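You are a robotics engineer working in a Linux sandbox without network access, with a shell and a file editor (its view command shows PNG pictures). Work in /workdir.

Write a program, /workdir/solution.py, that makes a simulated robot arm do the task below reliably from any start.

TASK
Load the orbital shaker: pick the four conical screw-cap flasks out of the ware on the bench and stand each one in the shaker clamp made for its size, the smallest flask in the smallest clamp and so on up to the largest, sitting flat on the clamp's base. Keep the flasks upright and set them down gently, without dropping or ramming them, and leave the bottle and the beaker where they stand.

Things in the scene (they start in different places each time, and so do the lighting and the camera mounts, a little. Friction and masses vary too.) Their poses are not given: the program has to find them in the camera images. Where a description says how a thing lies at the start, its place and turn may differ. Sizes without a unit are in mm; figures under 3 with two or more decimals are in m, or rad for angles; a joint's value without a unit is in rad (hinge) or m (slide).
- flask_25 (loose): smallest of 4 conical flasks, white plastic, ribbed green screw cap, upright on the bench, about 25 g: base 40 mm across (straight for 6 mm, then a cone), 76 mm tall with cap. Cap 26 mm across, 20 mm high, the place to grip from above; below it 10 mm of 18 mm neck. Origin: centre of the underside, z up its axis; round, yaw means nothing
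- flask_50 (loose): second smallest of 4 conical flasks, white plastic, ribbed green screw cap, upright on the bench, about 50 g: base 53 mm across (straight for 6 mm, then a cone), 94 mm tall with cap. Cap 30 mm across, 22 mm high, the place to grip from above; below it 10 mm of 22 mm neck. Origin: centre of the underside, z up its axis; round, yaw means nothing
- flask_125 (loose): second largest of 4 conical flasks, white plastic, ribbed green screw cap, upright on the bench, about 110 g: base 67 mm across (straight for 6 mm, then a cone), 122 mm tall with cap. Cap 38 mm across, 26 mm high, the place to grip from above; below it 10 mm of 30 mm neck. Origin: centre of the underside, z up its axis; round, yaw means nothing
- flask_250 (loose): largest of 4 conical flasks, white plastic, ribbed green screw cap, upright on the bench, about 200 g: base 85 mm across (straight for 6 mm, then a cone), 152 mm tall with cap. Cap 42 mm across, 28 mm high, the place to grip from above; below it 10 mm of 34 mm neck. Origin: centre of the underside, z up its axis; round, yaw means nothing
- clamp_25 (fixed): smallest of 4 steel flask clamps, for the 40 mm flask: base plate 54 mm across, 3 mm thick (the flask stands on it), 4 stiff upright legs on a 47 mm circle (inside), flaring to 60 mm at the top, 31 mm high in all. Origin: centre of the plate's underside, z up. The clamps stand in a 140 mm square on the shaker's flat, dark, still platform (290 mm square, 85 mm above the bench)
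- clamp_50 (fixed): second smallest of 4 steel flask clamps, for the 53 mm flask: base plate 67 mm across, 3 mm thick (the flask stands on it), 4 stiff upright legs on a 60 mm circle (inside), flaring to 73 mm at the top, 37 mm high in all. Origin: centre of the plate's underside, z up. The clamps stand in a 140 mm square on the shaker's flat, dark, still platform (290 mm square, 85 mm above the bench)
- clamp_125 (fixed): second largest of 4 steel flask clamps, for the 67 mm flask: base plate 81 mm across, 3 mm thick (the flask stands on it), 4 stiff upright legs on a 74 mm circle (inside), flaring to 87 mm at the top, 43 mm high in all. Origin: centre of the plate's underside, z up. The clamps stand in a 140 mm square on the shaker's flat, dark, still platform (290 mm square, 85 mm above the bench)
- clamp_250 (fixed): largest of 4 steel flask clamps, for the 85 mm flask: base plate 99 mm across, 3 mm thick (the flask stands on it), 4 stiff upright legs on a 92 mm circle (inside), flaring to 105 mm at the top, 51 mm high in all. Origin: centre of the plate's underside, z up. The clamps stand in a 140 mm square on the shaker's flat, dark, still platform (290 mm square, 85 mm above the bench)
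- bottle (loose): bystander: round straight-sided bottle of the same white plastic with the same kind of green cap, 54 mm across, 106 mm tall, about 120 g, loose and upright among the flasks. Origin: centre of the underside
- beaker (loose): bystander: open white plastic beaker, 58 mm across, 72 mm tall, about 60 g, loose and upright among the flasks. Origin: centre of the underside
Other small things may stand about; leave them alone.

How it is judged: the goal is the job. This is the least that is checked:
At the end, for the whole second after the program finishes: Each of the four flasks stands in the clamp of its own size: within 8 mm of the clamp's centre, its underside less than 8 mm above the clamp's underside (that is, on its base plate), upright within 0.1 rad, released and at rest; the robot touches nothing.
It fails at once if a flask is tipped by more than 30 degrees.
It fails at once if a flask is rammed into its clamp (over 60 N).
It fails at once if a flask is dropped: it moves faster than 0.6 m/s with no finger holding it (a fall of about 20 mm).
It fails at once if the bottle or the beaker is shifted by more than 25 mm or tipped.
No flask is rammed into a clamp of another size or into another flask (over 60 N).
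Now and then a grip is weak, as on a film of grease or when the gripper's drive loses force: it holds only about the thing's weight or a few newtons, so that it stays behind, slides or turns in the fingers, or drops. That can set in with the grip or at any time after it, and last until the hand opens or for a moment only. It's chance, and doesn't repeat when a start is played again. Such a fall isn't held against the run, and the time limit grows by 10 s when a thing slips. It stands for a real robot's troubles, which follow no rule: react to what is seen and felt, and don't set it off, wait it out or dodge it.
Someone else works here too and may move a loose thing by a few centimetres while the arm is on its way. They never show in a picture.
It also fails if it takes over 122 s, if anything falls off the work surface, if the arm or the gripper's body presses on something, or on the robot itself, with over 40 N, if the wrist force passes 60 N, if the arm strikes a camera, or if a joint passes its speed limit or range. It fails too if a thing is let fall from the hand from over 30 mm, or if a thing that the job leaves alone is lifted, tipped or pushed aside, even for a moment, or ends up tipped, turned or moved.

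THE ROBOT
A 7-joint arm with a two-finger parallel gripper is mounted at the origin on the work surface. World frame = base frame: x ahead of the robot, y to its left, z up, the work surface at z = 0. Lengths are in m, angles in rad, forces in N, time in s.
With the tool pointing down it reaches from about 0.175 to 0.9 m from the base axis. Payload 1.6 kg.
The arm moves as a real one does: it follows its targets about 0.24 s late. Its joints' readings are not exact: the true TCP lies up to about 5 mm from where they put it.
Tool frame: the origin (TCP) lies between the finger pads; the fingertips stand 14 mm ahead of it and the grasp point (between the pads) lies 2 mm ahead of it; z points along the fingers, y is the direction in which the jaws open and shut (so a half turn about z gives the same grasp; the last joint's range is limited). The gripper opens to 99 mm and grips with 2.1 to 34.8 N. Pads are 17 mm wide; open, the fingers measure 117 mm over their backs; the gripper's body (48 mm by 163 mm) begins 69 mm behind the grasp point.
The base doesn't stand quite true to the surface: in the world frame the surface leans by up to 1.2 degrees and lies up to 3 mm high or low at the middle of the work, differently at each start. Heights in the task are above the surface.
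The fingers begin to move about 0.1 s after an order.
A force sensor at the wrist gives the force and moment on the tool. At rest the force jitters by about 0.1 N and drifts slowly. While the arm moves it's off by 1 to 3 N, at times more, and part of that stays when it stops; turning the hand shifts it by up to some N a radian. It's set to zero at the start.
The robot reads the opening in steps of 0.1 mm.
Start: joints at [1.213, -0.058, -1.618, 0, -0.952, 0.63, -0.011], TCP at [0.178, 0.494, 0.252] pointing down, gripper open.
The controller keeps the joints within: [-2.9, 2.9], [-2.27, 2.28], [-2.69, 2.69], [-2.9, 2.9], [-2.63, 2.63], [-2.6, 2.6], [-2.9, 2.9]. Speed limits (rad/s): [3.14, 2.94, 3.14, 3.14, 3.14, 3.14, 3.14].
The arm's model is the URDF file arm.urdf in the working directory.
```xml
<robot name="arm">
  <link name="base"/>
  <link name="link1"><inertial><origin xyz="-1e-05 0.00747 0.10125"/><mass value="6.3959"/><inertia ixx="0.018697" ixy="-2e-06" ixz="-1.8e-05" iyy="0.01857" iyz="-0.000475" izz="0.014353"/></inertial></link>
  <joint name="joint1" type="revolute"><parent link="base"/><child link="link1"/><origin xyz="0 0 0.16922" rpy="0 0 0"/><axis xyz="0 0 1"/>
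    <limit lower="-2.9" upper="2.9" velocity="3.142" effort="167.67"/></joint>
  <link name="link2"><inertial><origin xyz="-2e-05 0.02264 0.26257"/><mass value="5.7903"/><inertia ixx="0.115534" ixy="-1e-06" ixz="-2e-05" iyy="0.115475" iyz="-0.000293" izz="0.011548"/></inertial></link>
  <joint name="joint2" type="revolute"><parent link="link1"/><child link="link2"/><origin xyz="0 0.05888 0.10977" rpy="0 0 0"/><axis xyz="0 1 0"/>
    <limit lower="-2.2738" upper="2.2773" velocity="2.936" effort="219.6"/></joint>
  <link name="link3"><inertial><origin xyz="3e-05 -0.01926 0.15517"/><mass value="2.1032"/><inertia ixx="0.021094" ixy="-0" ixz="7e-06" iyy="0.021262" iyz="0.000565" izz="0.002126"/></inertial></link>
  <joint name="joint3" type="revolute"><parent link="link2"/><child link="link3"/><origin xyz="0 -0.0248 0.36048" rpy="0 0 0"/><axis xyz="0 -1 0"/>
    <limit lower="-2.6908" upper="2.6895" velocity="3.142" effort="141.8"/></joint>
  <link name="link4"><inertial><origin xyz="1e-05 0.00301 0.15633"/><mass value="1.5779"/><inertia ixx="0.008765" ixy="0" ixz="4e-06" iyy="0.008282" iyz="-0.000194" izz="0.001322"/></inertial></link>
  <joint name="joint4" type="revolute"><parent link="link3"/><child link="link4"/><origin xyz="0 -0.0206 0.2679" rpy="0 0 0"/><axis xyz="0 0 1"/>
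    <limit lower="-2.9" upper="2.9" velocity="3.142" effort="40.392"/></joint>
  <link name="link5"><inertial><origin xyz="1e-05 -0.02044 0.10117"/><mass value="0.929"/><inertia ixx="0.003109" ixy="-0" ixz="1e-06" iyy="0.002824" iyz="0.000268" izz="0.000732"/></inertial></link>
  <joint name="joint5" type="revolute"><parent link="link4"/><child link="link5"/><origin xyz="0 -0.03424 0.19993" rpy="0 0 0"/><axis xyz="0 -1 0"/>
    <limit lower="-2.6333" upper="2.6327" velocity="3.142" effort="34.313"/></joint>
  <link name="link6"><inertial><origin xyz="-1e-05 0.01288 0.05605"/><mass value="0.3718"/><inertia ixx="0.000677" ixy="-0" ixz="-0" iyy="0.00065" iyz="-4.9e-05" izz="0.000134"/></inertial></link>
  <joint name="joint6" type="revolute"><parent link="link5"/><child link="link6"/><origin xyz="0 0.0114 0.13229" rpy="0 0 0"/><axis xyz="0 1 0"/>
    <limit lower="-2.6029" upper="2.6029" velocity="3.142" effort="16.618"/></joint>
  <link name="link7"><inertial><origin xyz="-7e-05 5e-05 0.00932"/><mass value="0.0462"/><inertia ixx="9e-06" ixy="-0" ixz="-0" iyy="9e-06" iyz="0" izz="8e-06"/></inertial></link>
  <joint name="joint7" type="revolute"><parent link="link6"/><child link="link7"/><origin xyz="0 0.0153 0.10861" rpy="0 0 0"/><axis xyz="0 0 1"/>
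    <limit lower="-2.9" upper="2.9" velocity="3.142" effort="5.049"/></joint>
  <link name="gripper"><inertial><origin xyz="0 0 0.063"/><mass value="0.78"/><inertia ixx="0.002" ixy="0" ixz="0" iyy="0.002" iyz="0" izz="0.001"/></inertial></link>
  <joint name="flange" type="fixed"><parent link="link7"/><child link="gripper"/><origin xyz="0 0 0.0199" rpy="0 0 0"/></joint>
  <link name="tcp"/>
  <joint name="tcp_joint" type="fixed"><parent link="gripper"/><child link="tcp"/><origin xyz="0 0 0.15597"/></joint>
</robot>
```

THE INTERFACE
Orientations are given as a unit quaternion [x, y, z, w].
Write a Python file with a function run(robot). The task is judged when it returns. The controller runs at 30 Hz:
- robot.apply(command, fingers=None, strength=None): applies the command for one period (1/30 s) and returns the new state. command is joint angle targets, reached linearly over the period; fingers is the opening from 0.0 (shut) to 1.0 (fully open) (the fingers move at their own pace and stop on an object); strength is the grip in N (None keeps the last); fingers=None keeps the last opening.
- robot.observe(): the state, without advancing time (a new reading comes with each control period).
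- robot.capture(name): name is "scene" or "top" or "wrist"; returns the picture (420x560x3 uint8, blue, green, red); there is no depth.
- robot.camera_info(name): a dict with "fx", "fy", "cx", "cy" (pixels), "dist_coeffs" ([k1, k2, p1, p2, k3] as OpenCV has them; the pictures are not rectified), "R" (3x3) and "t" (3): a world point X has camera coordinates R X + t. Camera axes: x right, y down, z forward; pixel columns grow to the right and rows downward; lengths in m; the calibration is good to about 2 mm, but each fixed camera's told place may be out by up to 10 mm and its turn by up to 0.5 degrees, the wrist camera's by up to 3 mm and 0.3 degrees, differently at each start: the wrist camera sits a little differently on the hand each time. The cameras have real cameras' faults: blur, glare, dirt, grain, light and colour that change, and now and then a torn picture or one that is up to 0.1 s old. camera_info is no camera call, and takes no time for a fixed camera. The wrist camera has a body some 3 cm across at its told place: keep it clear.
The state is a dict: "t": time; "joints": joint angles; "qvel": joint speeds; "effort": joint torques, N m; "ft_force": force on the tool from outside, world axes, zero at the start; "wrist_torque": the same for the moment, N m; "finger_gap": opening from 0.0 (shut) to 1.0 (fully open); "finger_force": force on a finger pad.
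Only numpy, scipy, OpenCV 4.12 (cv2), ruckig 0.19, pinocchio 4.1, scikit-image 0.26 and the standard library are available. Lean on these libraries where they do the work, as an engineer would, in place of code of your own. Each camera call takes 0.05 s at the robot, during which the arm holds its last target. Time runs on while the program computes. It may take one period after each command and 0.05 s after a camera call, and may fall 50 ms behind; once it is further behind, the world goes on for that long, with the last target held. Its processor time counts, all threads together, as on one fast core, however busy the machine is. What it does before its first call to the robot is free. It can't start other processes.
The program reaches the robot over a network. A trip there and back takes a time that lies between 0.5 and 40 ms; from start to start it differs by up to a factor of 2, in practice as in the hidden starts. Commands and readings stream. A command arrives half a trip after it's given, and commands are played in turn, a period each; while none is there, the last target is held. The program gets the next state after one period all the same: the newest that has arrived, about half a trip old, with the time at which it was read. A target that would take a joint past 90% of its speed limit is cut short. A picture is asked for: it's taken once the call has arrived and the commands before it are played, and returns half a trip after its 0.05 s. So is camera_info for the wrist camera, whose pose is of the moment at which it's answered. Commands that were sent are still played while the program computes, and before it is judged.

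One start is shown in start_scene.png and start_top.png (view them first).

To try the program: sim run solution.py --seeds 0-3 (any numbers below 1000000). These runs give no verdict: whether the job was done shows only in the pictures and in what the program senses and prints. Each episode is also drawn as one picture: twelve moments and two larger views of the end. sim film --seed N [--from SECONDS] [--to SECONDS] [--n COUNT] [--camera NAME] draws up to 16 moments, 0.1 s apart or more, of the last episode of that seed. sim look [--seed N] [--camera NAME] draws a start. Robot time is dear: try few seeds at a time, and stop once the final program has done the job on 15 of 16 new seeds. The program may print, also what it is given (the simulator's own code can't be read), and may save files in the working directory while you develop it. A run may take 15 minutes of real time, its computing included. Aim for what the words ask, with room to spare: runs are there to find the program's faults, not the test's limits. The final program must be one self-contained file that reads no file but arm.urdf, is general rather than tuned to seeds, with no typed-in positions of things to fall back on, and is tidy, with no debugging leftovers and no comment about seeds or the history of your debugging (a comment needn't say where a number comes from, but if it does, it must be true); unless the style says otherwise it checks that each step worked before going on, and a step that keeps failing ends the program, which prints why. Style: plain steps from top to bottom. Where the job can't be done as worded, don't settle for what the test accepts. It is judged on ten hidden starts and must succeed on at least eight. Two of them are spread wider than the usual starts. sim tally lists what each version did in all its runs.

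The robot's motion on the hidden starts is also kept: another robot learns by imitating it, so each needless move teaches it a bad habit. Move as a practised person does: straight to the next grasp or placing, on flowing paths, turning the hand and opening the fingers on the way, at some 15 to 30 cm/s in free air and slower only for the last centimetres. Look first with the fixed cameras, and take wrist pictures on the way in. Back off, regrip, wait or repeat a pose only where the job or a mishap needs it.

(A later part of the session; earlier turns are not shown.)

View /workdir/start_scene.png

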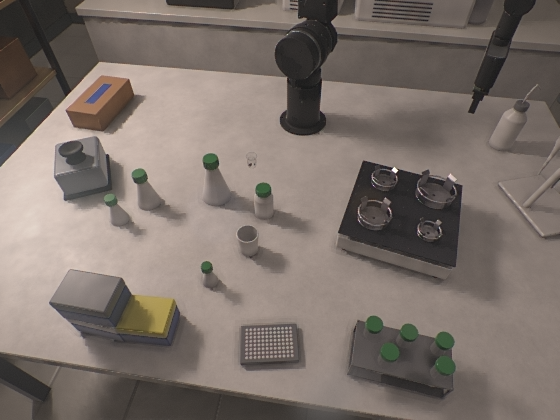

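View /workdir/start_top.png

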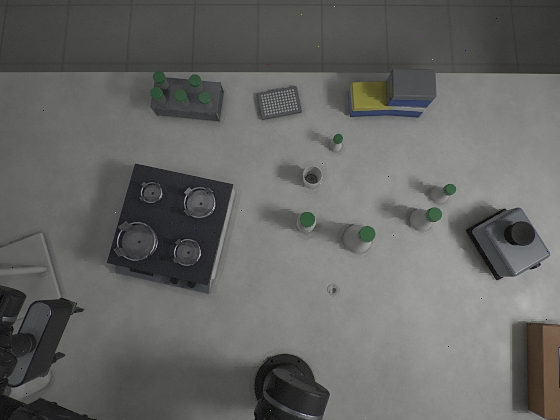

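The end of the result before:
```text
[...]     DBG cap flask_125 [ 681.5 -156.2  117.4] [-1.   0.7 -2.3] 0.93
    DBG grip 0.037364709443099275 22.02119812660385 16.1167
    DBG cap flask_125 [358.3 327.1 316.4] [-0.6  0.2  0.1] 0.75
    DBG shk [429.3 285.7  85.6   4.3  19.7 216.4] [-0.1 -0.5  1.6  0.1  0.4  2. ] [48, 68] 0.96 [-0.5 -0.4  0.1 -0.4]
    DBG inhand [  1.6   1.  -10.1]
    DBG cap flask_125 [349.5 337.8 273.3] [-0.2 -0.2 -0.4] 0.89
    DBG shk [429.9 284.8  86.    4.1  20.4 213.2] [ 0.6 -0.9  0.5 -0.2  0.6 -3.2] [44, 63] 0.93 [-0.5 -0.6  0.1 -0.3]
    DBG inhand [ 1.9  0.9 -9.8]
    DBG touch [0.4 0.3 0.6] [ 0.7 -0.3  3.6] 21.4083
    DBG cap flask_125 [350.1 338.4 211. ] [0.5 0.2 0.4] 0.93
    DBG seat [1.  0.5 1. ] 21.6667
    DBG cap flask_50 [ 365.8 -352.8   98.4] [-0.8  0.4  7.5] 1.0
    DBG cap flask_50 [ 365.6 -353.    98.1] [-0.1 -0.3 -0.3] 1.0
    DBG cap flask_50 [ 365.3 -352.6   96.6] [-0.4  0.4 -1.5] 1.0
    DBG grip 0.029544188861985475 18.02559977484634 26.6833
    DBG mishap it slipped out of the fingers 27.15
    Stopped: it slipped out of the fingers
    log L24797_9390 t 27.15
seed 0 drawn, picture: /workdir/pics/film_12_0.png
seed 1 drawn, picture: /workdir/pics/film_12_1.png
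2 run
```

```bash
cd /workdir; python t2.py L24797_9390 25.9 28; echo; python t2.py L24797_9391 9.9 11.9; python sheet.py L24797_9391 "[0,3,4,5,6,11,12,21,22,23,24,25]"
```

View /workdir/pics/film_12_0.png

View /tmp/a.png

```text
25.917 [ 365.7 -353.   100.2] [ 366.1 -353.   113.9] [-5.   2.4  0.2] [10.  12.1 59.9] 66.0 0.0
25.950 [ 365.6 -353.    98.2] [ 366.  -353.   111.9] [-4.8  2.6  0.8] [13.3 13.4 53. ] 66.0 0.0
25.983 [ 365.6 -353.    96.2] [ 366.  -353.   109.9] [-5.4  2.3  0.1] [11.3 15.1 49.7] 66.0 0.0
26.017 [ 365.6 -353.    94.3] [ 365.9 -353.   107.9] [-5.4  1.9  0.6] [ 1.  15.2 65.1] 66.0 0.0
26.050 [ 365.5 -353.    92.5] [ 365.8 -353.   106. ] [-4.3  1.8  0.6] [14.3  9.9 60.7] 66.0 0.0
26.083 [ 365.5 -353.    90.9] [ 365.8 -353.   104. ] [-4.4  2.2  0.2] [ 5.2 18.3 58.8] 66.0 0.0
26.117 [ 365.5 -353.    89.6] [ 365.7 -353.   102. ] [-5.4  1.8 -0.5] [ 6.5 15.1 61. ] 66.0 0.0
26.150 [ 365.4 -353.    88.6] [ 365.7 -353.   100.1] [-5.6  1.9 -0.4] [15.1 23.9 66.8] 66.0 0.0
26.183 [ 365.4 -353.    87.9] [ 365.6 -353.    98.2] [-5.3  2.4 -0.2] [11.8 12.3 61.8] 66.0 0.0
26.217 [ 365.4 -353.    87.4] [ 365.5 -353.    96.4] [-4.8  2.6 -0.1] [10.9 13.7 53.9] 66.0 0.0
26.250 [ 365.4 -353.    87.2] [ 365.5 -352.9   94.7] [-4.5  2.  -0.4] [ 9.5  8.6 58.4] 66.0 0.0
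26.283 [ 365.4 -353.    87.1] [ 365.4 -352.9   93.2] [-5.   1.9 -0.2] [10.6 14.6 57.9] 66.0 0.0
26.317 [ 365.4 -353.    87.1] [ 365.3 -352.8   91.9] [-4.5  2.3 -0.1] [ 9.8 15.9 62.4] 66.0 0.0
cap wrist 26.3167 26.3833 [ 365.3 -352.8   89.9]
26.417 [ 365.4 -353.    87.1] [ 365.3 -352.8   89.3] [-5.6  1.9 -0.2] [ 8.8 17.2 67.4] 66.0 0.0
26.450 [ 365.4 -353.    87.1] [ 365.3 -352.9   88.8] [-5.6  2.  -0.1] [11.1 14.7 60.1] 66.0 0.0
26.483 [ 365.4 -353.    87.1] [ 365.4 -352.9   88.5] [-5.3  2.2 -0.1] [10.2 18.2 63.2] 66.0 0.0
26.517 [ 365.4 -353.    87.1] [ 365.4 -353.    88.2] [-5.1  2.1 -0.1] [ 6.6 12.5 54.6] 64.0 0.0
26.550 [ 365.4 -353.    87.1] [ 365.5 -353.    88.1] [-5.5  1.8 -0. ] [ 8.7 19.1 60.3] 58.7 0.0
26.583 [ 365.4 -353.    87.1] [ 365.5 -353.1   87.9] [-5.2  2.1 -0. ] [14.4 10.9 54.7] 51.4 0.0
26.617 [ 365.4 -353.    87.1] [ 365.5 -353.1   87.9] [-5.2  2.1 -0.2] [12.3 18.3 58.6] 43.3 0.0
26.650 [ 365.4 -353.    87.1] [ 365.5 -353.1   87.8] [-5.3  1.9  0.3] [ 1.8 15.3 60.1] 34.8 0.0
26.683 [ 365.4 -353.    87.1] [ 365.6 -353.1   87.7] [-5.4  2.1  1.6] [31.8  7.4 57.8] 29.5 18.0
26.717 [ 365.4 -353.    87.2] [ 365.6 -353.2   87.7] [-5.5  2.2  1.8] [59.8 32.6 57.9] 29.4 18.0
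26.750 [ 365.4 -353.    87.6] [ 365.6 -353.2   87.7] [-5.6  2.1  1.9] [63.8 36.7 59.2] 29.4 18.0
26.783 [ 365.4 -353.    88.5] [ 365.6 -353.2   87.7] [-5.5  2.3  2. ] [69.4 38.4 66.1] 29.4 18.0
26.817 [ 365.4 -353.    90.5] [ 365.6 -353.2   87.7] [-5.5  2.   2. ] [65.9 39.2 58.4] 29.4 18.0
26.850 [ 365.4 -353.    93.6] [ 365.6 -353.2   87.7] [-5.5  2.2  2.2] [66.2 43.5 60.9] 29.4 18.0
26.883 [ 365.4 -353.    98.1] [ 365.6 -353.1   87.7] [-5.4  2.1 -0.4] [18.6 29.  54.1] 29.7 7.5
26.917 [ 365.4 -353.   104. ] [ 365.6 -353.1   87.7] [-5.2  2.  -0.2] [-2.7  2.3 55.8] 29.8 3.1
26.950 [ 365.4 -353.   111. ] [ 365.3 -352.9   88.1] [-5.2  2.3 -0.2] [-3.1  1.6 52.4] 29.8 2.4
26.983 [ 365.4 -353.   119.1] [ 364.8 -352.5   89.2] [-5.5  2.6 -0.6] [ 1.4  8.1 67.8] 29.7 2.3
27.017 [ 365.4 -353.   127.7] [ 364.4 -352.1   91.1] [-5.1  2.6 -0.4] [10.3 10.7 63. ] 29.7 2.2
27.050 [ 365.4 -353.   136.6] [ 364.2 -351.9   94.1] [-5.8  3.1 -0.4] [28.8 11.5 56.6] 29.7 2.2
27.083 [ 365.4 -353.   145.6] [ 364.2 -351.9   98.3] [-5.6  2.2 -0.9] [25.5  3.1 55.6] 29.5 2.2
27.117 [ 365.4 -353.   154.6] [ 364.4 -352.1  103.5] [-6.2  1.7 -0.1] [22.9  5.4 59.7] 29.4 2.2
27.150 [ 365.4 -353.   163.6] [ 364.7 -352.4  109.7] [-5.1  1.2 -0.5] [ 4.5  9.4 60.7] 20.1 0.0

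9.917 [482.3  86.7 271.5] [483.6  86.4 283.4] [ 3.8 -3.1 -1.4] [-140.1 -145.9   37.1] 41.4 26.0
9.950 [482.1  86.7 269.5] [483.6  86.4 282.1] [ 3.7 -3.2 -1.4] [-139.8 -139.9   35.1] 41.4 26.0
9.983 [481.9  86.8 267.5] [483.5  86.5 280.5] [ 3.2 -3.1 -1.8] [-148.9 -138.6   40. ] 41.4 26.0
10.017 [481.8  86.8 265.5] [483.3  86.5 278.8] [ 3.2 -2.9 -2.2] [-140.  -118.9   29.2] 41.4 26.0
10.050 [481.7  86.9 263.5] [483.   86.6 277. ] [ 3.5 -2.4 -2. ] [-118.4 -126.4   37.4] 41.4 26.0
10.083 [481.7  86.9 261.5] [482.8  86.6 275.1] [ 4.1 -2.5 -1.7] [-119.2 -137.8   35.7] 41.4 26.0
10.117 [481.7  87.  259.5] [482.5  86.6 273.1] [ 4.7 -3.1 -2.1] [-117.8 -145.7   37.4] 41.4 26.0
10.150 [481.7  87.  257.5] [482.3  86.7 271.2] [ 4.2 -2.4 -2.1] [-124.1 -139.4   38. ] 41.4 26.0
10.183 [481.7  87.  255.5] [482.2  86.7 269.2] [ 3.9 -2.7 -1.9] [-132.5 -134.4   39.7] 41.4 26.0
10.217 [481.7  87.1 253.5] [482.1  86.8 267.3] [ 3.1 -3.2 -1.9] [-137.3 -128.5   39.4] 41.4 26.0
10.250 [481.7  87.1 251.5] [482.   86.8 265.3] [ 2.9 -3.1 -1.6] [-129.  -139.9   42.5] 41.4 26.0
10.283 [481.6  87.1 249.5] [481.9  86.9 263.4] [ 3.7 -3.8 -1.9] [-139.9 -133.9   43.3] 41.4 26.0
10.317 [481.6  87.2 247.5] [481.9  86.9 261.4] [ 3.8 -4.  -1.7] [-136.2 -137.7   40.8] 41.4 26.0
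10.350 [481.6  87.2 245.5] [481.9  87.  259.5] [ 3.8 -4.1 -2. ] [-132.3 -127.9   30.1] 41.4 26.0
10.383 [481.6  87.3 243.5] [481.8  87.  257.5] [ 3.6 -3.2 -2. ] [-127.4 -131.8   33.6] 41.4 26.0
10.417 [481.6  87.3 241.5] [481.8  87.1 255.5] [ 3.7 -2.9 -1.2] [-128.9 -134.8   39.6] 41.4 26.0
10.450 [481.6  87.3 239.5] [481.8  87.1 253.5] [ 3.6 -2.5 -2.2] [-117.4 -130.9   30.9] 41.4 26.0
10.483 [481.6  87.4 237.5] [481.7  87.1 251.5] [ 4.4 -3.1 -1.6] [-117.7 -134.4   35.6] 41.4 26.0
10.517 [481.6  87.4 235.6] [481.7  87.2 249.5] [ 3.8 -3.4 -1.7] [-121.6 -128.1   35.3] 41.4 26.0
10.550 [481.5  87.4 233.7] [481.7  87.2 247.5] [ 4.1 -3.3 -1.3] [-125.5 -132.    34.2] 41.4 26.0
10.583 [481.5  87.5 232. ] [481.7  87.3 245.5] [ 3.8 -3.5 -1.3] [-119.2 -135.3   41. ] 41.4 26.0
10.617 [481.5  87.5 230.5] [481.7  87.3 243.5] [ 4.2 -3.8 -1.6] [-124.9 -138.2   33.9] 41.4 26.0
10.650 [481.5  87.5 229.2] [481.6  87.3 241.5] [ 4.4 -3.9 -1.1] [-133.2 -139.3   37.7] 41.4 26.0
10.683 [481.5  87.5 228.2] [481.6  87.4 239.6] [ 4.5 -3.5 -0.8] [-128.3 -139.6   44.5] 41.4 26.0
10.717 [481.5  87.6 227.4] [481.6  87.4 237.7] [ 3.9 -3.6 -0.5] [-133.  -129.    39.9] 41.4 26.0
10.750 [481.5  87.6 226.7] [481.5  87.4 236. ] [ 3.5 -3.8 -1.2] [-128.5 -131.5   32.5] 41.4 26.0
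10.783 [481.5  87.6 226.2] [481.5  87.4 234.3] [ 3.  -3.9 -1.6] [-119.7 -133.4   35.9] 41.4 26.0
10.817 [481.5  87.6 225.8] [481.4  87.5 232.8] [ 3.5 -4.  -1.7] [-136.7 -133.1   39.9] 41.4 26.0
10.850 [481.5  87.6 225.4] [481.4  87.5 231.5] [ 3.5 -3.6 -2. ] [-127.7 -130.2   40.2] 41.4 26.0
10.883 [481.5  87.6 225. ] [481.4  87.5 230.4] [ 3.7 -3.2 -1.3] [-129.1 -128.6   37.9] 41.4 26.0
10.917 [481.5  87.6 224.6] [481.4  87.5 229.4] [ 4.3 -3.4 -2. ] [-119.2 -131.4   37.9] 41.4 26.0
10.950 [481.5  87.6 224.2] [481.4  87.5 228.6] [ 4.2 -3.4 -2.1] [-120.5 -130.7   39.8] 41.4 26.0
10.983 [481.5  87.6 223.8] [481.5  87.6 227.8] [ 4.2 -3.3 -2.1] [-121.5 -136.2   42.5] 41.4 26.0
11.017 [481.5  87.6 223.4] [481.5  87.6 227.2] [ 4.1 -3.4 -2. ] [-125.8 -140.9   39.1] 41.4 26.0
11.050 [481.5  87.6 223. ] [481.7  87.7 226.8] [ 4.4 -1.7  5.3] [  70.4 -130.1   33. ] 41.4 26.0
11.083 [481.7  87.7 226.8] [482.2  87.8 226.8] [ 3.2 -2.3  5.8] [-5.7 18.  26.2] 41.4 26.0
11.117 [481.7  87.7 226.8] [482.4  87.9 226.8] [ 2.5 -2.5  6.7] [-50.6  81.7  29.8] 41.4 26.0
11.150 [481.7  87.7 226.8] [482.4  87.9 226.7] [ 2.6 -2.3  6.9] [-65.8  94.2  24.9] 41.4 26.0
11.183 [481.7  87.7 226.8] [482.3  87.9 226.6] [ 3.1 -3.3 -1.4] [-106.5  -82.5   37.7] 43.4 0.1
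11.217 [481.7  87.7 226.8] [482.3  87.9 226.4] [ 3.4 -3.2 -0.8] [-131.3 -135.6   33.7] 49.0 0.0
11.250 [481.7  87.7 226.8] [482.3  87.9 226.3] [ 3.7 -3.5 -0.4] [-130.2 -133.4   31.6] 56.0 0.0
cap wrist 11.25 11.3083 [482.3  87.9 226.3]
11.342 [481.7  87.7 226.9] [482.2  87.9 226.3] [ 3.6 -3.3 -0.6] [-131.5 -122.3   36.7] 73.9 0.0
11.375 [481.7  87.7 227.1] [482.1  87.9 226.2] [ 3.5 -3.8 -0.5] [-128.3 -122.9   36.5] 76.0 0.0
11.408 [481.7  87.7 227.9] [481.9  87.9 226.2] [ 3.7 -3.8 -0.6] [-122.3 -122.6   37. ] 77.0 0.0
11.442 [481.7  87.7 229.3] [481.8  87.8 226.2] [ 3.6 -3.7 -0.8] [-123.2 -130.6   42.7] 77.5 0.0
11.475 [481.7  87.7 231.6] [481.7  87.8 226.3] [ 3.7 -3.4 -1.1] [-126.1 -130.6   34.7] 77.8 0.0
11.508 [481.7  87.7 235. ] [481.5  87.8 226.4] [ 3.7 -3.4 -1. ] [-128.5 -124.9   35.7] 77.9 0.0
11.542 [481.7  87.7 239.3] [481.4  87.8 226.8] [ 3.8 -3.6 -0.9] [-115.5 -131.7   39. ] 77.9 0.0
11.575 [481.7  87.7 244.5] [481.3  87.8 227.4] [ 3.8 -3.3 -0.6] [-114.5 -141.9   37. ] 77.9 0.0
11.608 [481.7  87.7 250.5] [481.2  87.7 228.5] [ 3.3 -3.5 -0.6] [-118.2 -129.    36.4] 77.9 0.0
11.642 [481.7  87.7 256.9] [481.1  87.7 230.1] [ 3.6 -3.8  0.4] [-124.8 -131.4   37.7] 78.1 0.0
11.675 [481.7  87.6 263.4] [481.   87.7 232.4] [ 3.7 -4.2 -0.4] [-124.4 -142.    38.9] 78.1 0.0
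11.708 [481.7  87.3 269.9] [481.   87.7 235.5] [ 3.8 -3.7 -0.5] [-121.6 -148.2   39. ] 78.1 0.0
11.742 [481.8  86.5 275.8] [481.1  87.7 239.4] [ 4.4 -5.1 -0.7] [-130.5 -133.7   34.9] 78.1 0.0
11.775 [482.   84.9 281.1] [481.3  87.8 243.9] [ 3.8 -4.  -0.2] [-118.6 -137.1   43.3] 78.1 0.0
11.808 [482.4  82.2 285.5] [481.5  87.8 249. ] [ 3.3 -3.7 -0.3] [-116.9 -144.7   37.5] 78.1 0.0
11.842 [482.9  78.2 288.7] [481.8  87.8 254.5] [ 3.3 -4.1 -0.1] [-113.8 -137.3   39.1] 78.1 0.0
11.875 [483.5  72.8 290.8] [482.2  87.4 260. ] [ 3.1 -4.  -0.5] [-102.6 -146.6   40.7] 78.1 0.0
26
```

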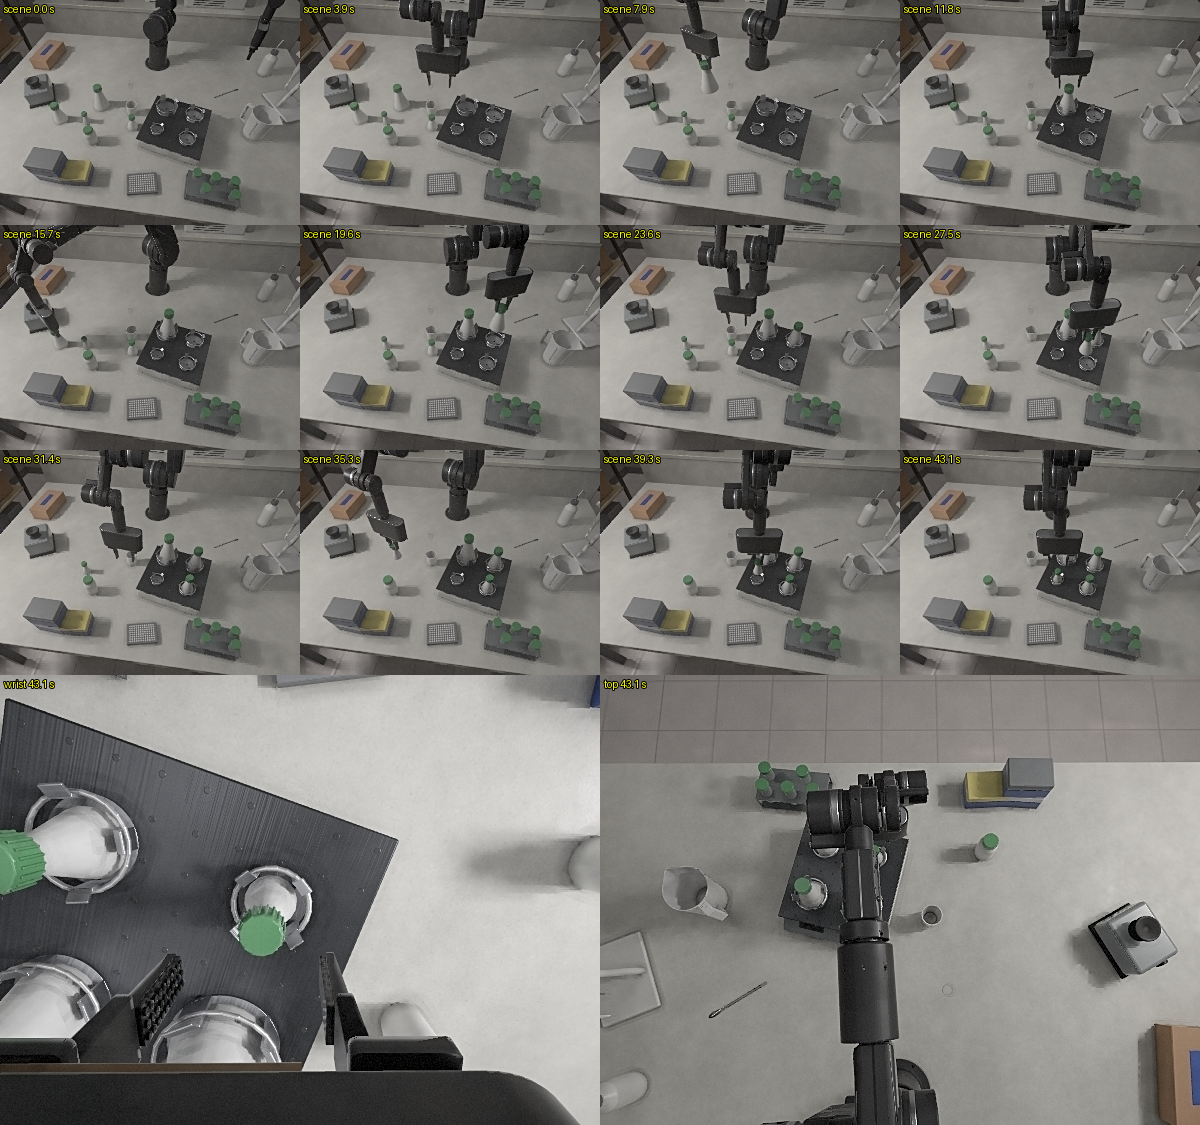

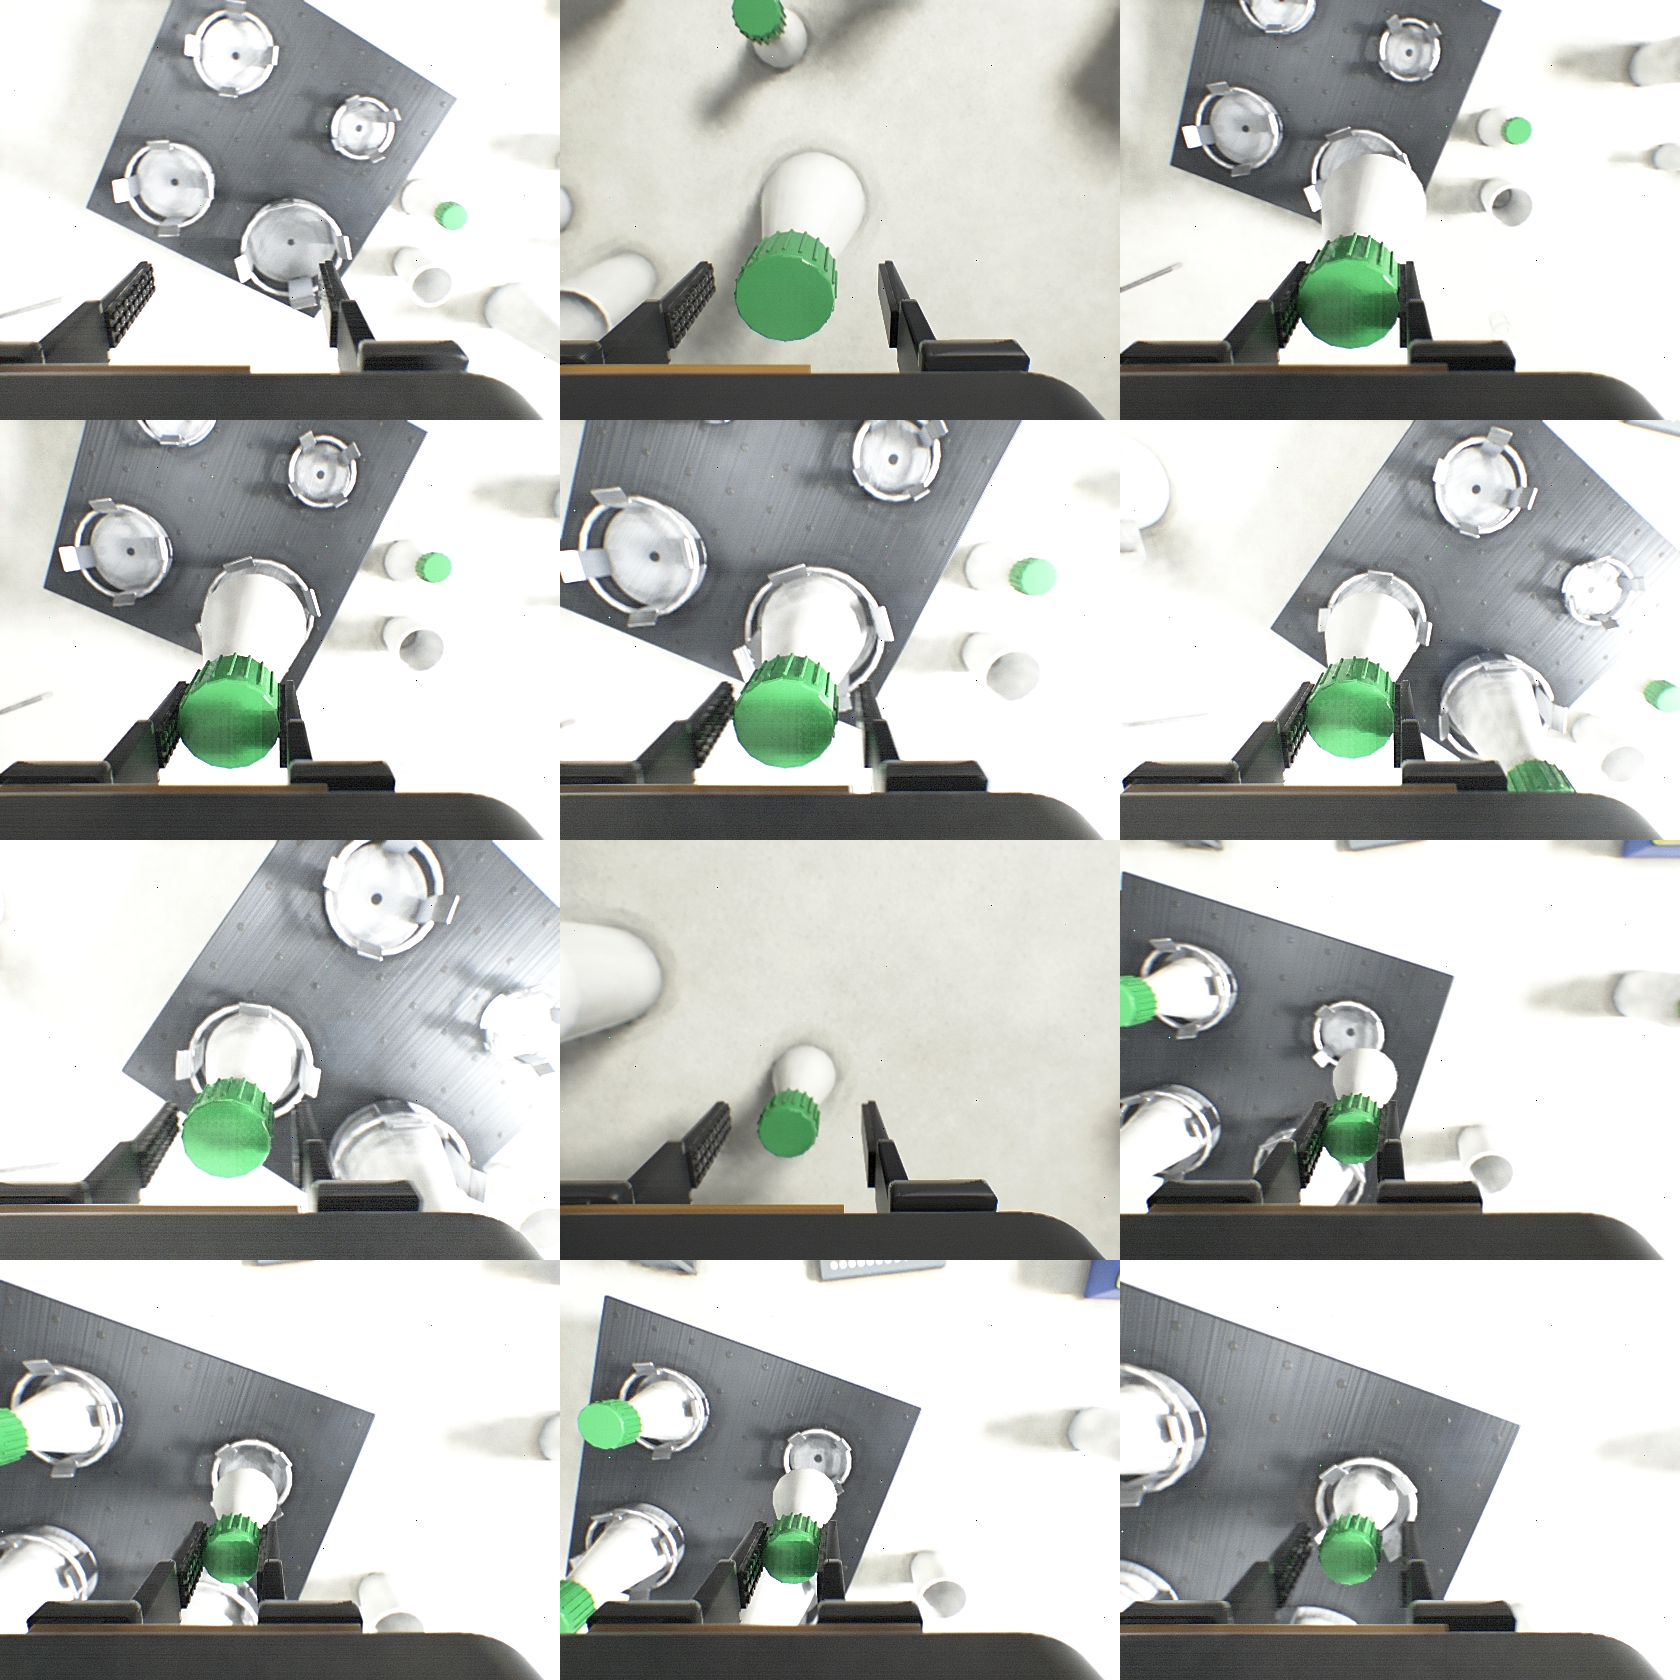

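```bash
cd /workdir; python - <<'E'
s=open('a_head.py').read()
# cap: weight by contrast
s=s.replace('''        on_top = np.sum((points - view.project(cap + circle(cap_radius(ware), 60))[:, None]) * normals, axis=2).min(axis=0) < 0.5
        weights = np.where(on_top, 1.0, 0.2)
''','''        top_rim = view.project(cap + circle(cap_radius(ware), 60))
        on_top = np.sum(points * normals, axis=1) - np.max(top_rim @ normals.T, axis=0) < 0.5
''').replace('''        where, _ = peak(np.gradient(sample(channel, points[:, None] + offsets[:, None] * normals[:, None]), axis=1))
        outward = where / 2 - span
''','''        where, rise = peak(np.gradient(sample(channel, points[:, None] + offsets[:, None] * normals[:, None]), axis=1))
        outward = where / 2 - span
        # The top's rim is cleaner than the ribbed side, and an edge against a dark finger is none to go by.
        weights = np.where(on_top, 1.0, 0.4) * np.clip(1.5 * rise / max(np.percentile(rise, 75), 0.1), 0, 1) ** 2
''').replace("agreement = np.mean(np.abs(J @ mm - outward)[on_top] < 1.2)","agreement = np.average(np.abs(J @ mm - outward) < 1.3, weights=weights + 1e-6)")
s=s.replace("return ware.cap_radius - 0.0004","return ware.cap_radius - 0.0003")
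# shaker: bloom nuisance, stronger edges
s=s.replace('''        line = 3 * maximum_filter(np.clip(rise, 0, 0.1), (1, 7)).mean(axis=0)''','''        line = 2 * maximum_filter(np.clip(rise, 0, 0.25), (1, 7)).mean(axis=0)''')
s=s.replace('''            return (hits[np.arange(len(hits)), axes] - wanted) / 0.001
''','''            bloom = p[6] * np.sign(wanted) * (levels < 0)   # the bright bench eats into the platform's edges
            return (hits[np.arange(len(hits)), axes] + bloom - wanted) / 0.001
''').replace('''            miss = misses(p)
            return np.r_[weights * np.arcsinh(2 * miss) / 2, (p - guess) / spread]

        pose = least_squares(residuals, pose, x_scale=0.001, max_nfev=10).x
    good = np.abs(misses(pose)) < 1.0
    view.dbg=(points,misses(pose),weights)
''','''            return np.r_[weights * np.arcsinh(2 * misses(p)) / 2, (p[:6] - guess) / spread, (p[6] - 0.0004) / 0.0003]

        fit = least_squares(residuals, np.append(pose, 0.0004), x_scale=0.001, max_nfev=10).x
        pose = fit[:6]
    good = np.abs(misses(fit)) < 1.0
    view.dbg=(points,misses(fit),weights)
''').replace("misses(pose)[weights>1].round(1))","misses(fit)[weights>1].round(1),(fit[6]*1e3).round(2))").replace("if height > 0.03:","if height > 0.05:")
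open('a_head.py','w').write(s)
E
cat > replay.py <<'E'
# re-run the program's perception on logged pictures, in the logged order
import pickle,sys,glob,re
exec(open('a_head.py').read());exec(open('b_arm.py').read())
np.set_printoptions(suppress=True,linewidth=200)
m=pin.buildModelFromUrdf('arm.urdf');dd=m.createData()
def fk(q): pin.framesForwardKinematics(m,dd,np.array(q));return dd.oMf[m.getFrameId('tcp')].copy()
import io,contextlib
for name in sys.argv[1:]:
    L=pickle.load(open('d/'+name+'.pkl','rb'));info={e[1]:e[2] for e in L if e[0]=='info'}
    T,S=[View(np.median([e[2] for e in L if e[0]=='cap' and e[1]==n][:3],0).astype(np.uint8),info[n]) for n in('top','scene')]
    sh=find_shaker(T);mount=fk([e for e in L if e[0]=='obs'][0][1]['joints']).inverse()*told_frame(info['wrist']);first=True
    for e in L:
        if e[0]=='cap' and e[1]=='wrist':
            a,b=e[3],e[4];k=np.clip(1-.05/(b['t']-a['t']),0,1);H=fk((1-k)*a['joints']+k*b['joints']);v=View(e[2],info['wrist'],H*mount)
            if first: sh=measure_shaker(v,sh,np.array([.01,.01,.01,.012,.012,.03]),.5);first=False;continue
            for f in FLASKS:
                if a['finger_force']>1 and abs(a['finger_gap']*.099-2*f.cap_radius)<.002:
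                    p=measure_shaker(v,sh,np.array([.008,.008,.002,.003,.003,.02]),.5)
                    with contextlib.redirect_stdout(io.StringIO()):
                        c=[measure_cap(v,f,carried(H,[0,0,-f.cap_height/2+dz]),.03,{}) for dz in (0,-.012)]
                    print('    inhand',f.name,[None if x is None else (carried(H.inverse(),x)*1e3).round(1) for x in c])
                elif a['finger_force']<1 and abs(a['finger_gap']*.099-2*f.cap_radius-.036)<.0008 and abs(H.translation[2]-f.height+f.cap_height/2)<.012:
                    with contextlib.redirect_stdout(io.StringIO()): c=measure_cap(v,f,carried(H,[0,0,-f.cap_height/2]),.03,{})
                    print('  pre',f.name,None if c is None else (carried(H.inverse(),c)*1e3).round(1),'cap z',None if c is None else c[2].round(4))
E
python replay.py L24797_9391 L24797_9390; sed -i 's/caps\[w\]-UP\*.005,.06)/caps[w]-UP*.005,.06,{})/; s/,.03\]))/,.03]),.5)/' t3.py; sed -i "s#d/L\*#d/L24441*#" t3.py; python t3.py | grep -E 'DBG (cap|shk)'
```

```text
DBG shaker 0.4443395 0.29178
DBG shk [ 566.1  138.1   90.5   20.8    5.5 -252. ] [ -9.8  -5.7   2.5  20.8   5.5 -25.1] [66, 59] 0.92 [ 0.3 -0.2 -0.1  0.1 -0.4 -0.2  0.  -0.3] 0.79
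  pre flask_250 [  1.2   0.4 -10.5] cap z 0.1493
DBG shk [ 566.5  138.5   90.1   19.9    5.7 -249.8] [ 0.4  0.4 -0.4 -0.9  0.2  2.2] [28, 51] 0.96 [ 0.1  0.4 -0.  -0.2] 0.58
    inhand flask_250 [array([  1.8,  -1.6, -14.4]), array([ -5.3,  -2.9, -23.1])]
DBG shk [ 566.4  138.2   89.9   20.1    6.  -249.4] [ 0.3  0.1 -0.6 -0.8  0.5  2.6] [29, 60] 1.0 [-0.   0.4  0.  -0.3] 0.68
    inhand flask_250 [array([  1.8,  -1.7, -14.3]), array([-10.9,  -3.4, -30.3])]
  pre flask_125 [ 1.6  0.3 -6.5] cap z 0.1168
DBG shk [ 566.   137.9   89.9   21.6    5.3 -252.3] [-0.1 -0.2 -0.6  0.8 -0.2 -0.3] [48, 39] 0.99 [ 0.2 -0.2  0.1 -0.7] 0.64
    inhand flask_125 [array([  1.7,  -1.6, -10.2]), array([-13.2,  -4.4, -29.7])]
DBG shk [ 566.   137.7   89.9   21.5    4.9 -252.9] [-0.1 -0.4 -0.6  0.7 -0.6 -1. ] [38, 37] 1.0 [ 0.1 -0.1  0.1 -0.9] 0.62
    inhand flask_125 [array([ 1.9, -1.7, -9.9]), array([-13.2,  -4.4, -29.7])]
  pre flask_50 [ 0.8  0.  -5.5] cap z 0.0932
DBG shk [ 565.5  138.6   89.4   19.4    2.3 -252.7] [-0.7  0.5 -1.1 -1.4 -3.2 -0.7] [49, 60] 0.98 [-0.3  0.1 -0.6 -1. ] 0.4
    inhand flask_50 [array([ 1.5, -1.1, -9. ]), array([ -3.9,  -2.4, -15.9])]
DBG shk [ 565.5  138.3   90.6   22.3    4.3 -253.2] [-0.7  0.2  0.1  1.5 -1.2 -1.2] [33, 55] 0.97 [-0.5 -0.7] 0.42
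    inhand flask_50 [array([ 1.5, -1. , -8.5]), array([ -4.8,  -2.3, -17.5])]
  pre flask_25 [ 3.   0.8 -2. ] cap z 0.0715
DBG shk [ 566.4  139.    91.2   20.5    5.6 -252.8] [ 0.2  0.9  0.7 -0.3  0.1 -0.8] [38, 23] 0.9 [-0.5 -0.3] 0.35
    inhand flask_25 [array([ 4.8, -1.2, -3.6]), array([ -5.3,  -2.3, -18.7])]
DBG shk [ 563.4  127.4   86.4   20.     4.8 -253.2] [ -2.7 -10.7  -4.1  -0.8  -0.7  -1.2] [38, 6] 0.93 [ 0.   0.1  4.4 -0.1] 0.5
    inhand flask_25 [array([ 5.4, -0.9, -2.8]), array([  0.1,  -1.7, -10.5])]
DBG shk [ 566.2  138.8   90.3   19.2    3.6 -251.2] [ 0.   0.7 -0.2 -1.7 -1.9  0.7] [39, 59] 0.98 [-0.9  0. ] 0.28
    inhand flask_25 [array([ 4.9, -1.3, -3.7]), array([ -5.5,  -2.8, -18.5])]
DBG shaker 0.5347595 0.28650975
DBG shk [430.5 284.1  87.3   3.   17.8 211.5] [  6.6 -15.4  -0.7   3.   17.8 -15.4] [57, 73] 0.95 [ 0.2 -0.1 -0.3  0.2 -0.2  0.1 -0.1 -0.1] 0.63
  pre flask_250 [ 0.7  0.2 -9.9] cap z 0.1514
DBG shk [429.9 286.9  87.5   3.   20.5 216.3] [-0.6  2.9  0.2 -0.1  2.7  4.8] [44, 67] 0.94 [-0.8 -0.1 -0.2 -0. ] 0.5
    inhand flask_250 [array([  1.7,   1.3, -13.2]), None]
DBG shk [429.8 286.7  85.1   3.1  17.9 214.4] [-0.7  2.6 -2.2  0.1  0.1  2.9] [48, 58] 0.99 [-0.2 -0.1] 0.48
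    inhand flask_250 [array([  1.6,   1.3, -13.5]), None]
  pre flask_125 [ 0.8  0.3 -7. ] cap z 0.1174
DBG shk [429.3 286.1  86.9   2.8  18.7 216.3] [-1.3  2.  -0.4 -0.2  0.8  4.8] [49, 68] 0.99 [-0.1 -0.2 -0.1 -0.3] 0.59
    inhand flask_125 [array([ 1.7,  0.9, -9.9]), array([ 1.7,  0.9, -9.9])]
DBG shk [429.7 285.3  87.3   2.7  18.7 213.8] [-0.9  1.2 -0.  -0.3  0.8  2.3] [42, 63] 0.93 [-0.2 -0.4 -0.1 -0.2] 0.63
    inhand flask_125 [array([ 1.8,  0.9, -9.7]), array([ 1.6,  0.8, -9.9])]
  pre flask_50 [ 0.9  0.2 -4.2] cap z 0.0956
DBG shk [429.7 286.3  88.4   7.   15.3 213.9] [  5.7 -13.2   0.4   7.   15.3 -13. ] [67, 66] 0.99 [ 0.  -0.4 -0.3 -0.1 -0.3 -0.6 -0.4  0. ] 0.49
DBG shk [429.5 286.1  87.8   8.5  15.1 213.3] [  5.5 -13.4  -0.2   8.5  15.1 -13.6] [44, 58] 1.0 [ 0.1 -0.2 -0.1  0.2 -0.2 -0.1] 0.45
DBG shk [430.3 286.1  88.   -6.5  17.9 215.1] [  6.3 -13.4   0.   -6.5  17.9 -11.8] [30, 67] 0.88 [-0.1  0.1  0.3  0.2  0.  -0.2] 0.38
DBG shk [430.2 285.8  87.4   1.5  14.4 215.3] [  6.2 -13.7  -0.6   1.5  14.4 -11.6] [39, 60] 0.97 [-0.3  0.6  0.1  0.2 -0.1 -0.1] 0.51
DBG cap flask_250 [ 415.2 -195.1  151.2] [  4.9 -13.7   4.2] 0.98
DBG cap flask_250 [ 415.4 -195.2  148.5] [  5.1 -13.8   1.5] 0.97
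DBG cap flask_250 [ 415.3 -195.1  144.7] [  5.  -13.7  -2.3] 0.97
DBG cap flask_250 [ 415.  -195.   151.7] [  4.7 -13.6   4.7] 0.96
DBG cap flask_25 [ 581.7 -239.8   74.6] [  7.3 -17.    3.6] 0.97
DBG cap flask_25 [ 581.5 -239.8   72.5] [  7.1 -17.    1.5] 0.97
DBG cap flask_25 [ 582.  -240.1   72.3] [  7.6 -17.3   1.3] 0.96
DBG cap flask_25 [ 581.9 -240.2   72.2] [  7.4 -17.4   1.2] 0.97
DBG cap flask_25 [ 582.  -240.3   71.8] [  7.5 -17.4   0.8] 0.96
DBG cap flask_25 [ 582.  -240.4   71.7] [  7.6 -17.6   0.7] 0.95
DBG cap flask_25 [ 581.5 -240.1   74.2] [  7.1 -17.3   3.2] 0.96
DBG shk [ 536.9  298.6   89.     9.1    0.4 -216.9] [ -9.6  -7.2   1.    9.1   0.4 -24.9] [55, 60] 0.98 [ 0.  -0.  -0.1 -0.   0.2 -0.2] 0.58
DBG shk [ 536.5  298.7   89.1   10.8   -0.1 -217.2] [-10.   -7.1   1.1  10.8  -0.1 -25.2] [50, 52] 0.96 [ 0.   0.1 -0.1 -0.2  0.3 -0.4] 0.74
DBG shk [ 535.9  299.2   89.7   14.    -5.5 -217.4] [-10.7  -6.6   1.7  14.   -5.5 -25.4] [74, 72] 0.96 [ 0.2 -0.6 -0.3 -0.1 -1.1  0.4  0.4 -0.2] 0.64
DBG shk [ 535.5  298.8   89.3   15.8   -5.4 -218.6] [-11.   -7.    1.3  15.8  -5.4 -26.7] [61, 51] 1.0 [ 0.1 -0.5 -0.2 -0.   0.5 -0.6] 0.65
DBG cap flask_250 [ 659.4 -115.8  146.1] [-14.7  -4.7  -0.9] 0.97
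DBG cap flask_250 [ 659.4 -115.5  142.2] [-14.8  -4.4  -4.8] 0.93
DBG cap flask_250 [ 659.8 -115.7  143.3] [-14.4  -4.6  -3.7] 0.97
DBG cap flask_250 [ 658.8 -115.2  146. ] [-15.4  -4.1  -1. ] 0.95
DBG cap flask_250 [ 659.8 -116.6  146.9] [-14.4  -5.5  -0.1] 0.98
DBG cap flask_25 [ 537.7 -125.6   72.3] [-13.2  -4.9   1.3] 1.0
DBG cap flask_250 [ 659.6 -117.   144.4] [-14.5  -6.   -2.6] 0.97
DBG cap flask_25 [ 538.8 -126.    71.1] [-12.   -5.3   0.1] 0.97
DBG cap flask_250 [ 659.6 -116.5  143.2] [-14.6  -5.5  -3.8] 0.99
DBG cap flask_25 [ 538.2 -125.7   70. ] [-12.7  -5.   -1. ] 0.99
DBG cap flask_250 [ 659.4 -116.4  143. ] [-14.8  -5.3  -4. ] 0.98
DBG cap flask_25 [ 538.4 -125.7   70.8] [-12.4  -5.   -0.2] 0.96
DBG cap flask_25 [ 554.9 -135.    70.6] [  4.  -14.3  -0.4] 0.96
DBG cap flask_25 [ 555.1 -134.9   70.6] [  4.2 -14.2  -0.4] 0.95
DBG cap flask_25 [ 554.3 -134.6   72.5] [  3.4 -13.8   1.5] 0.95
```

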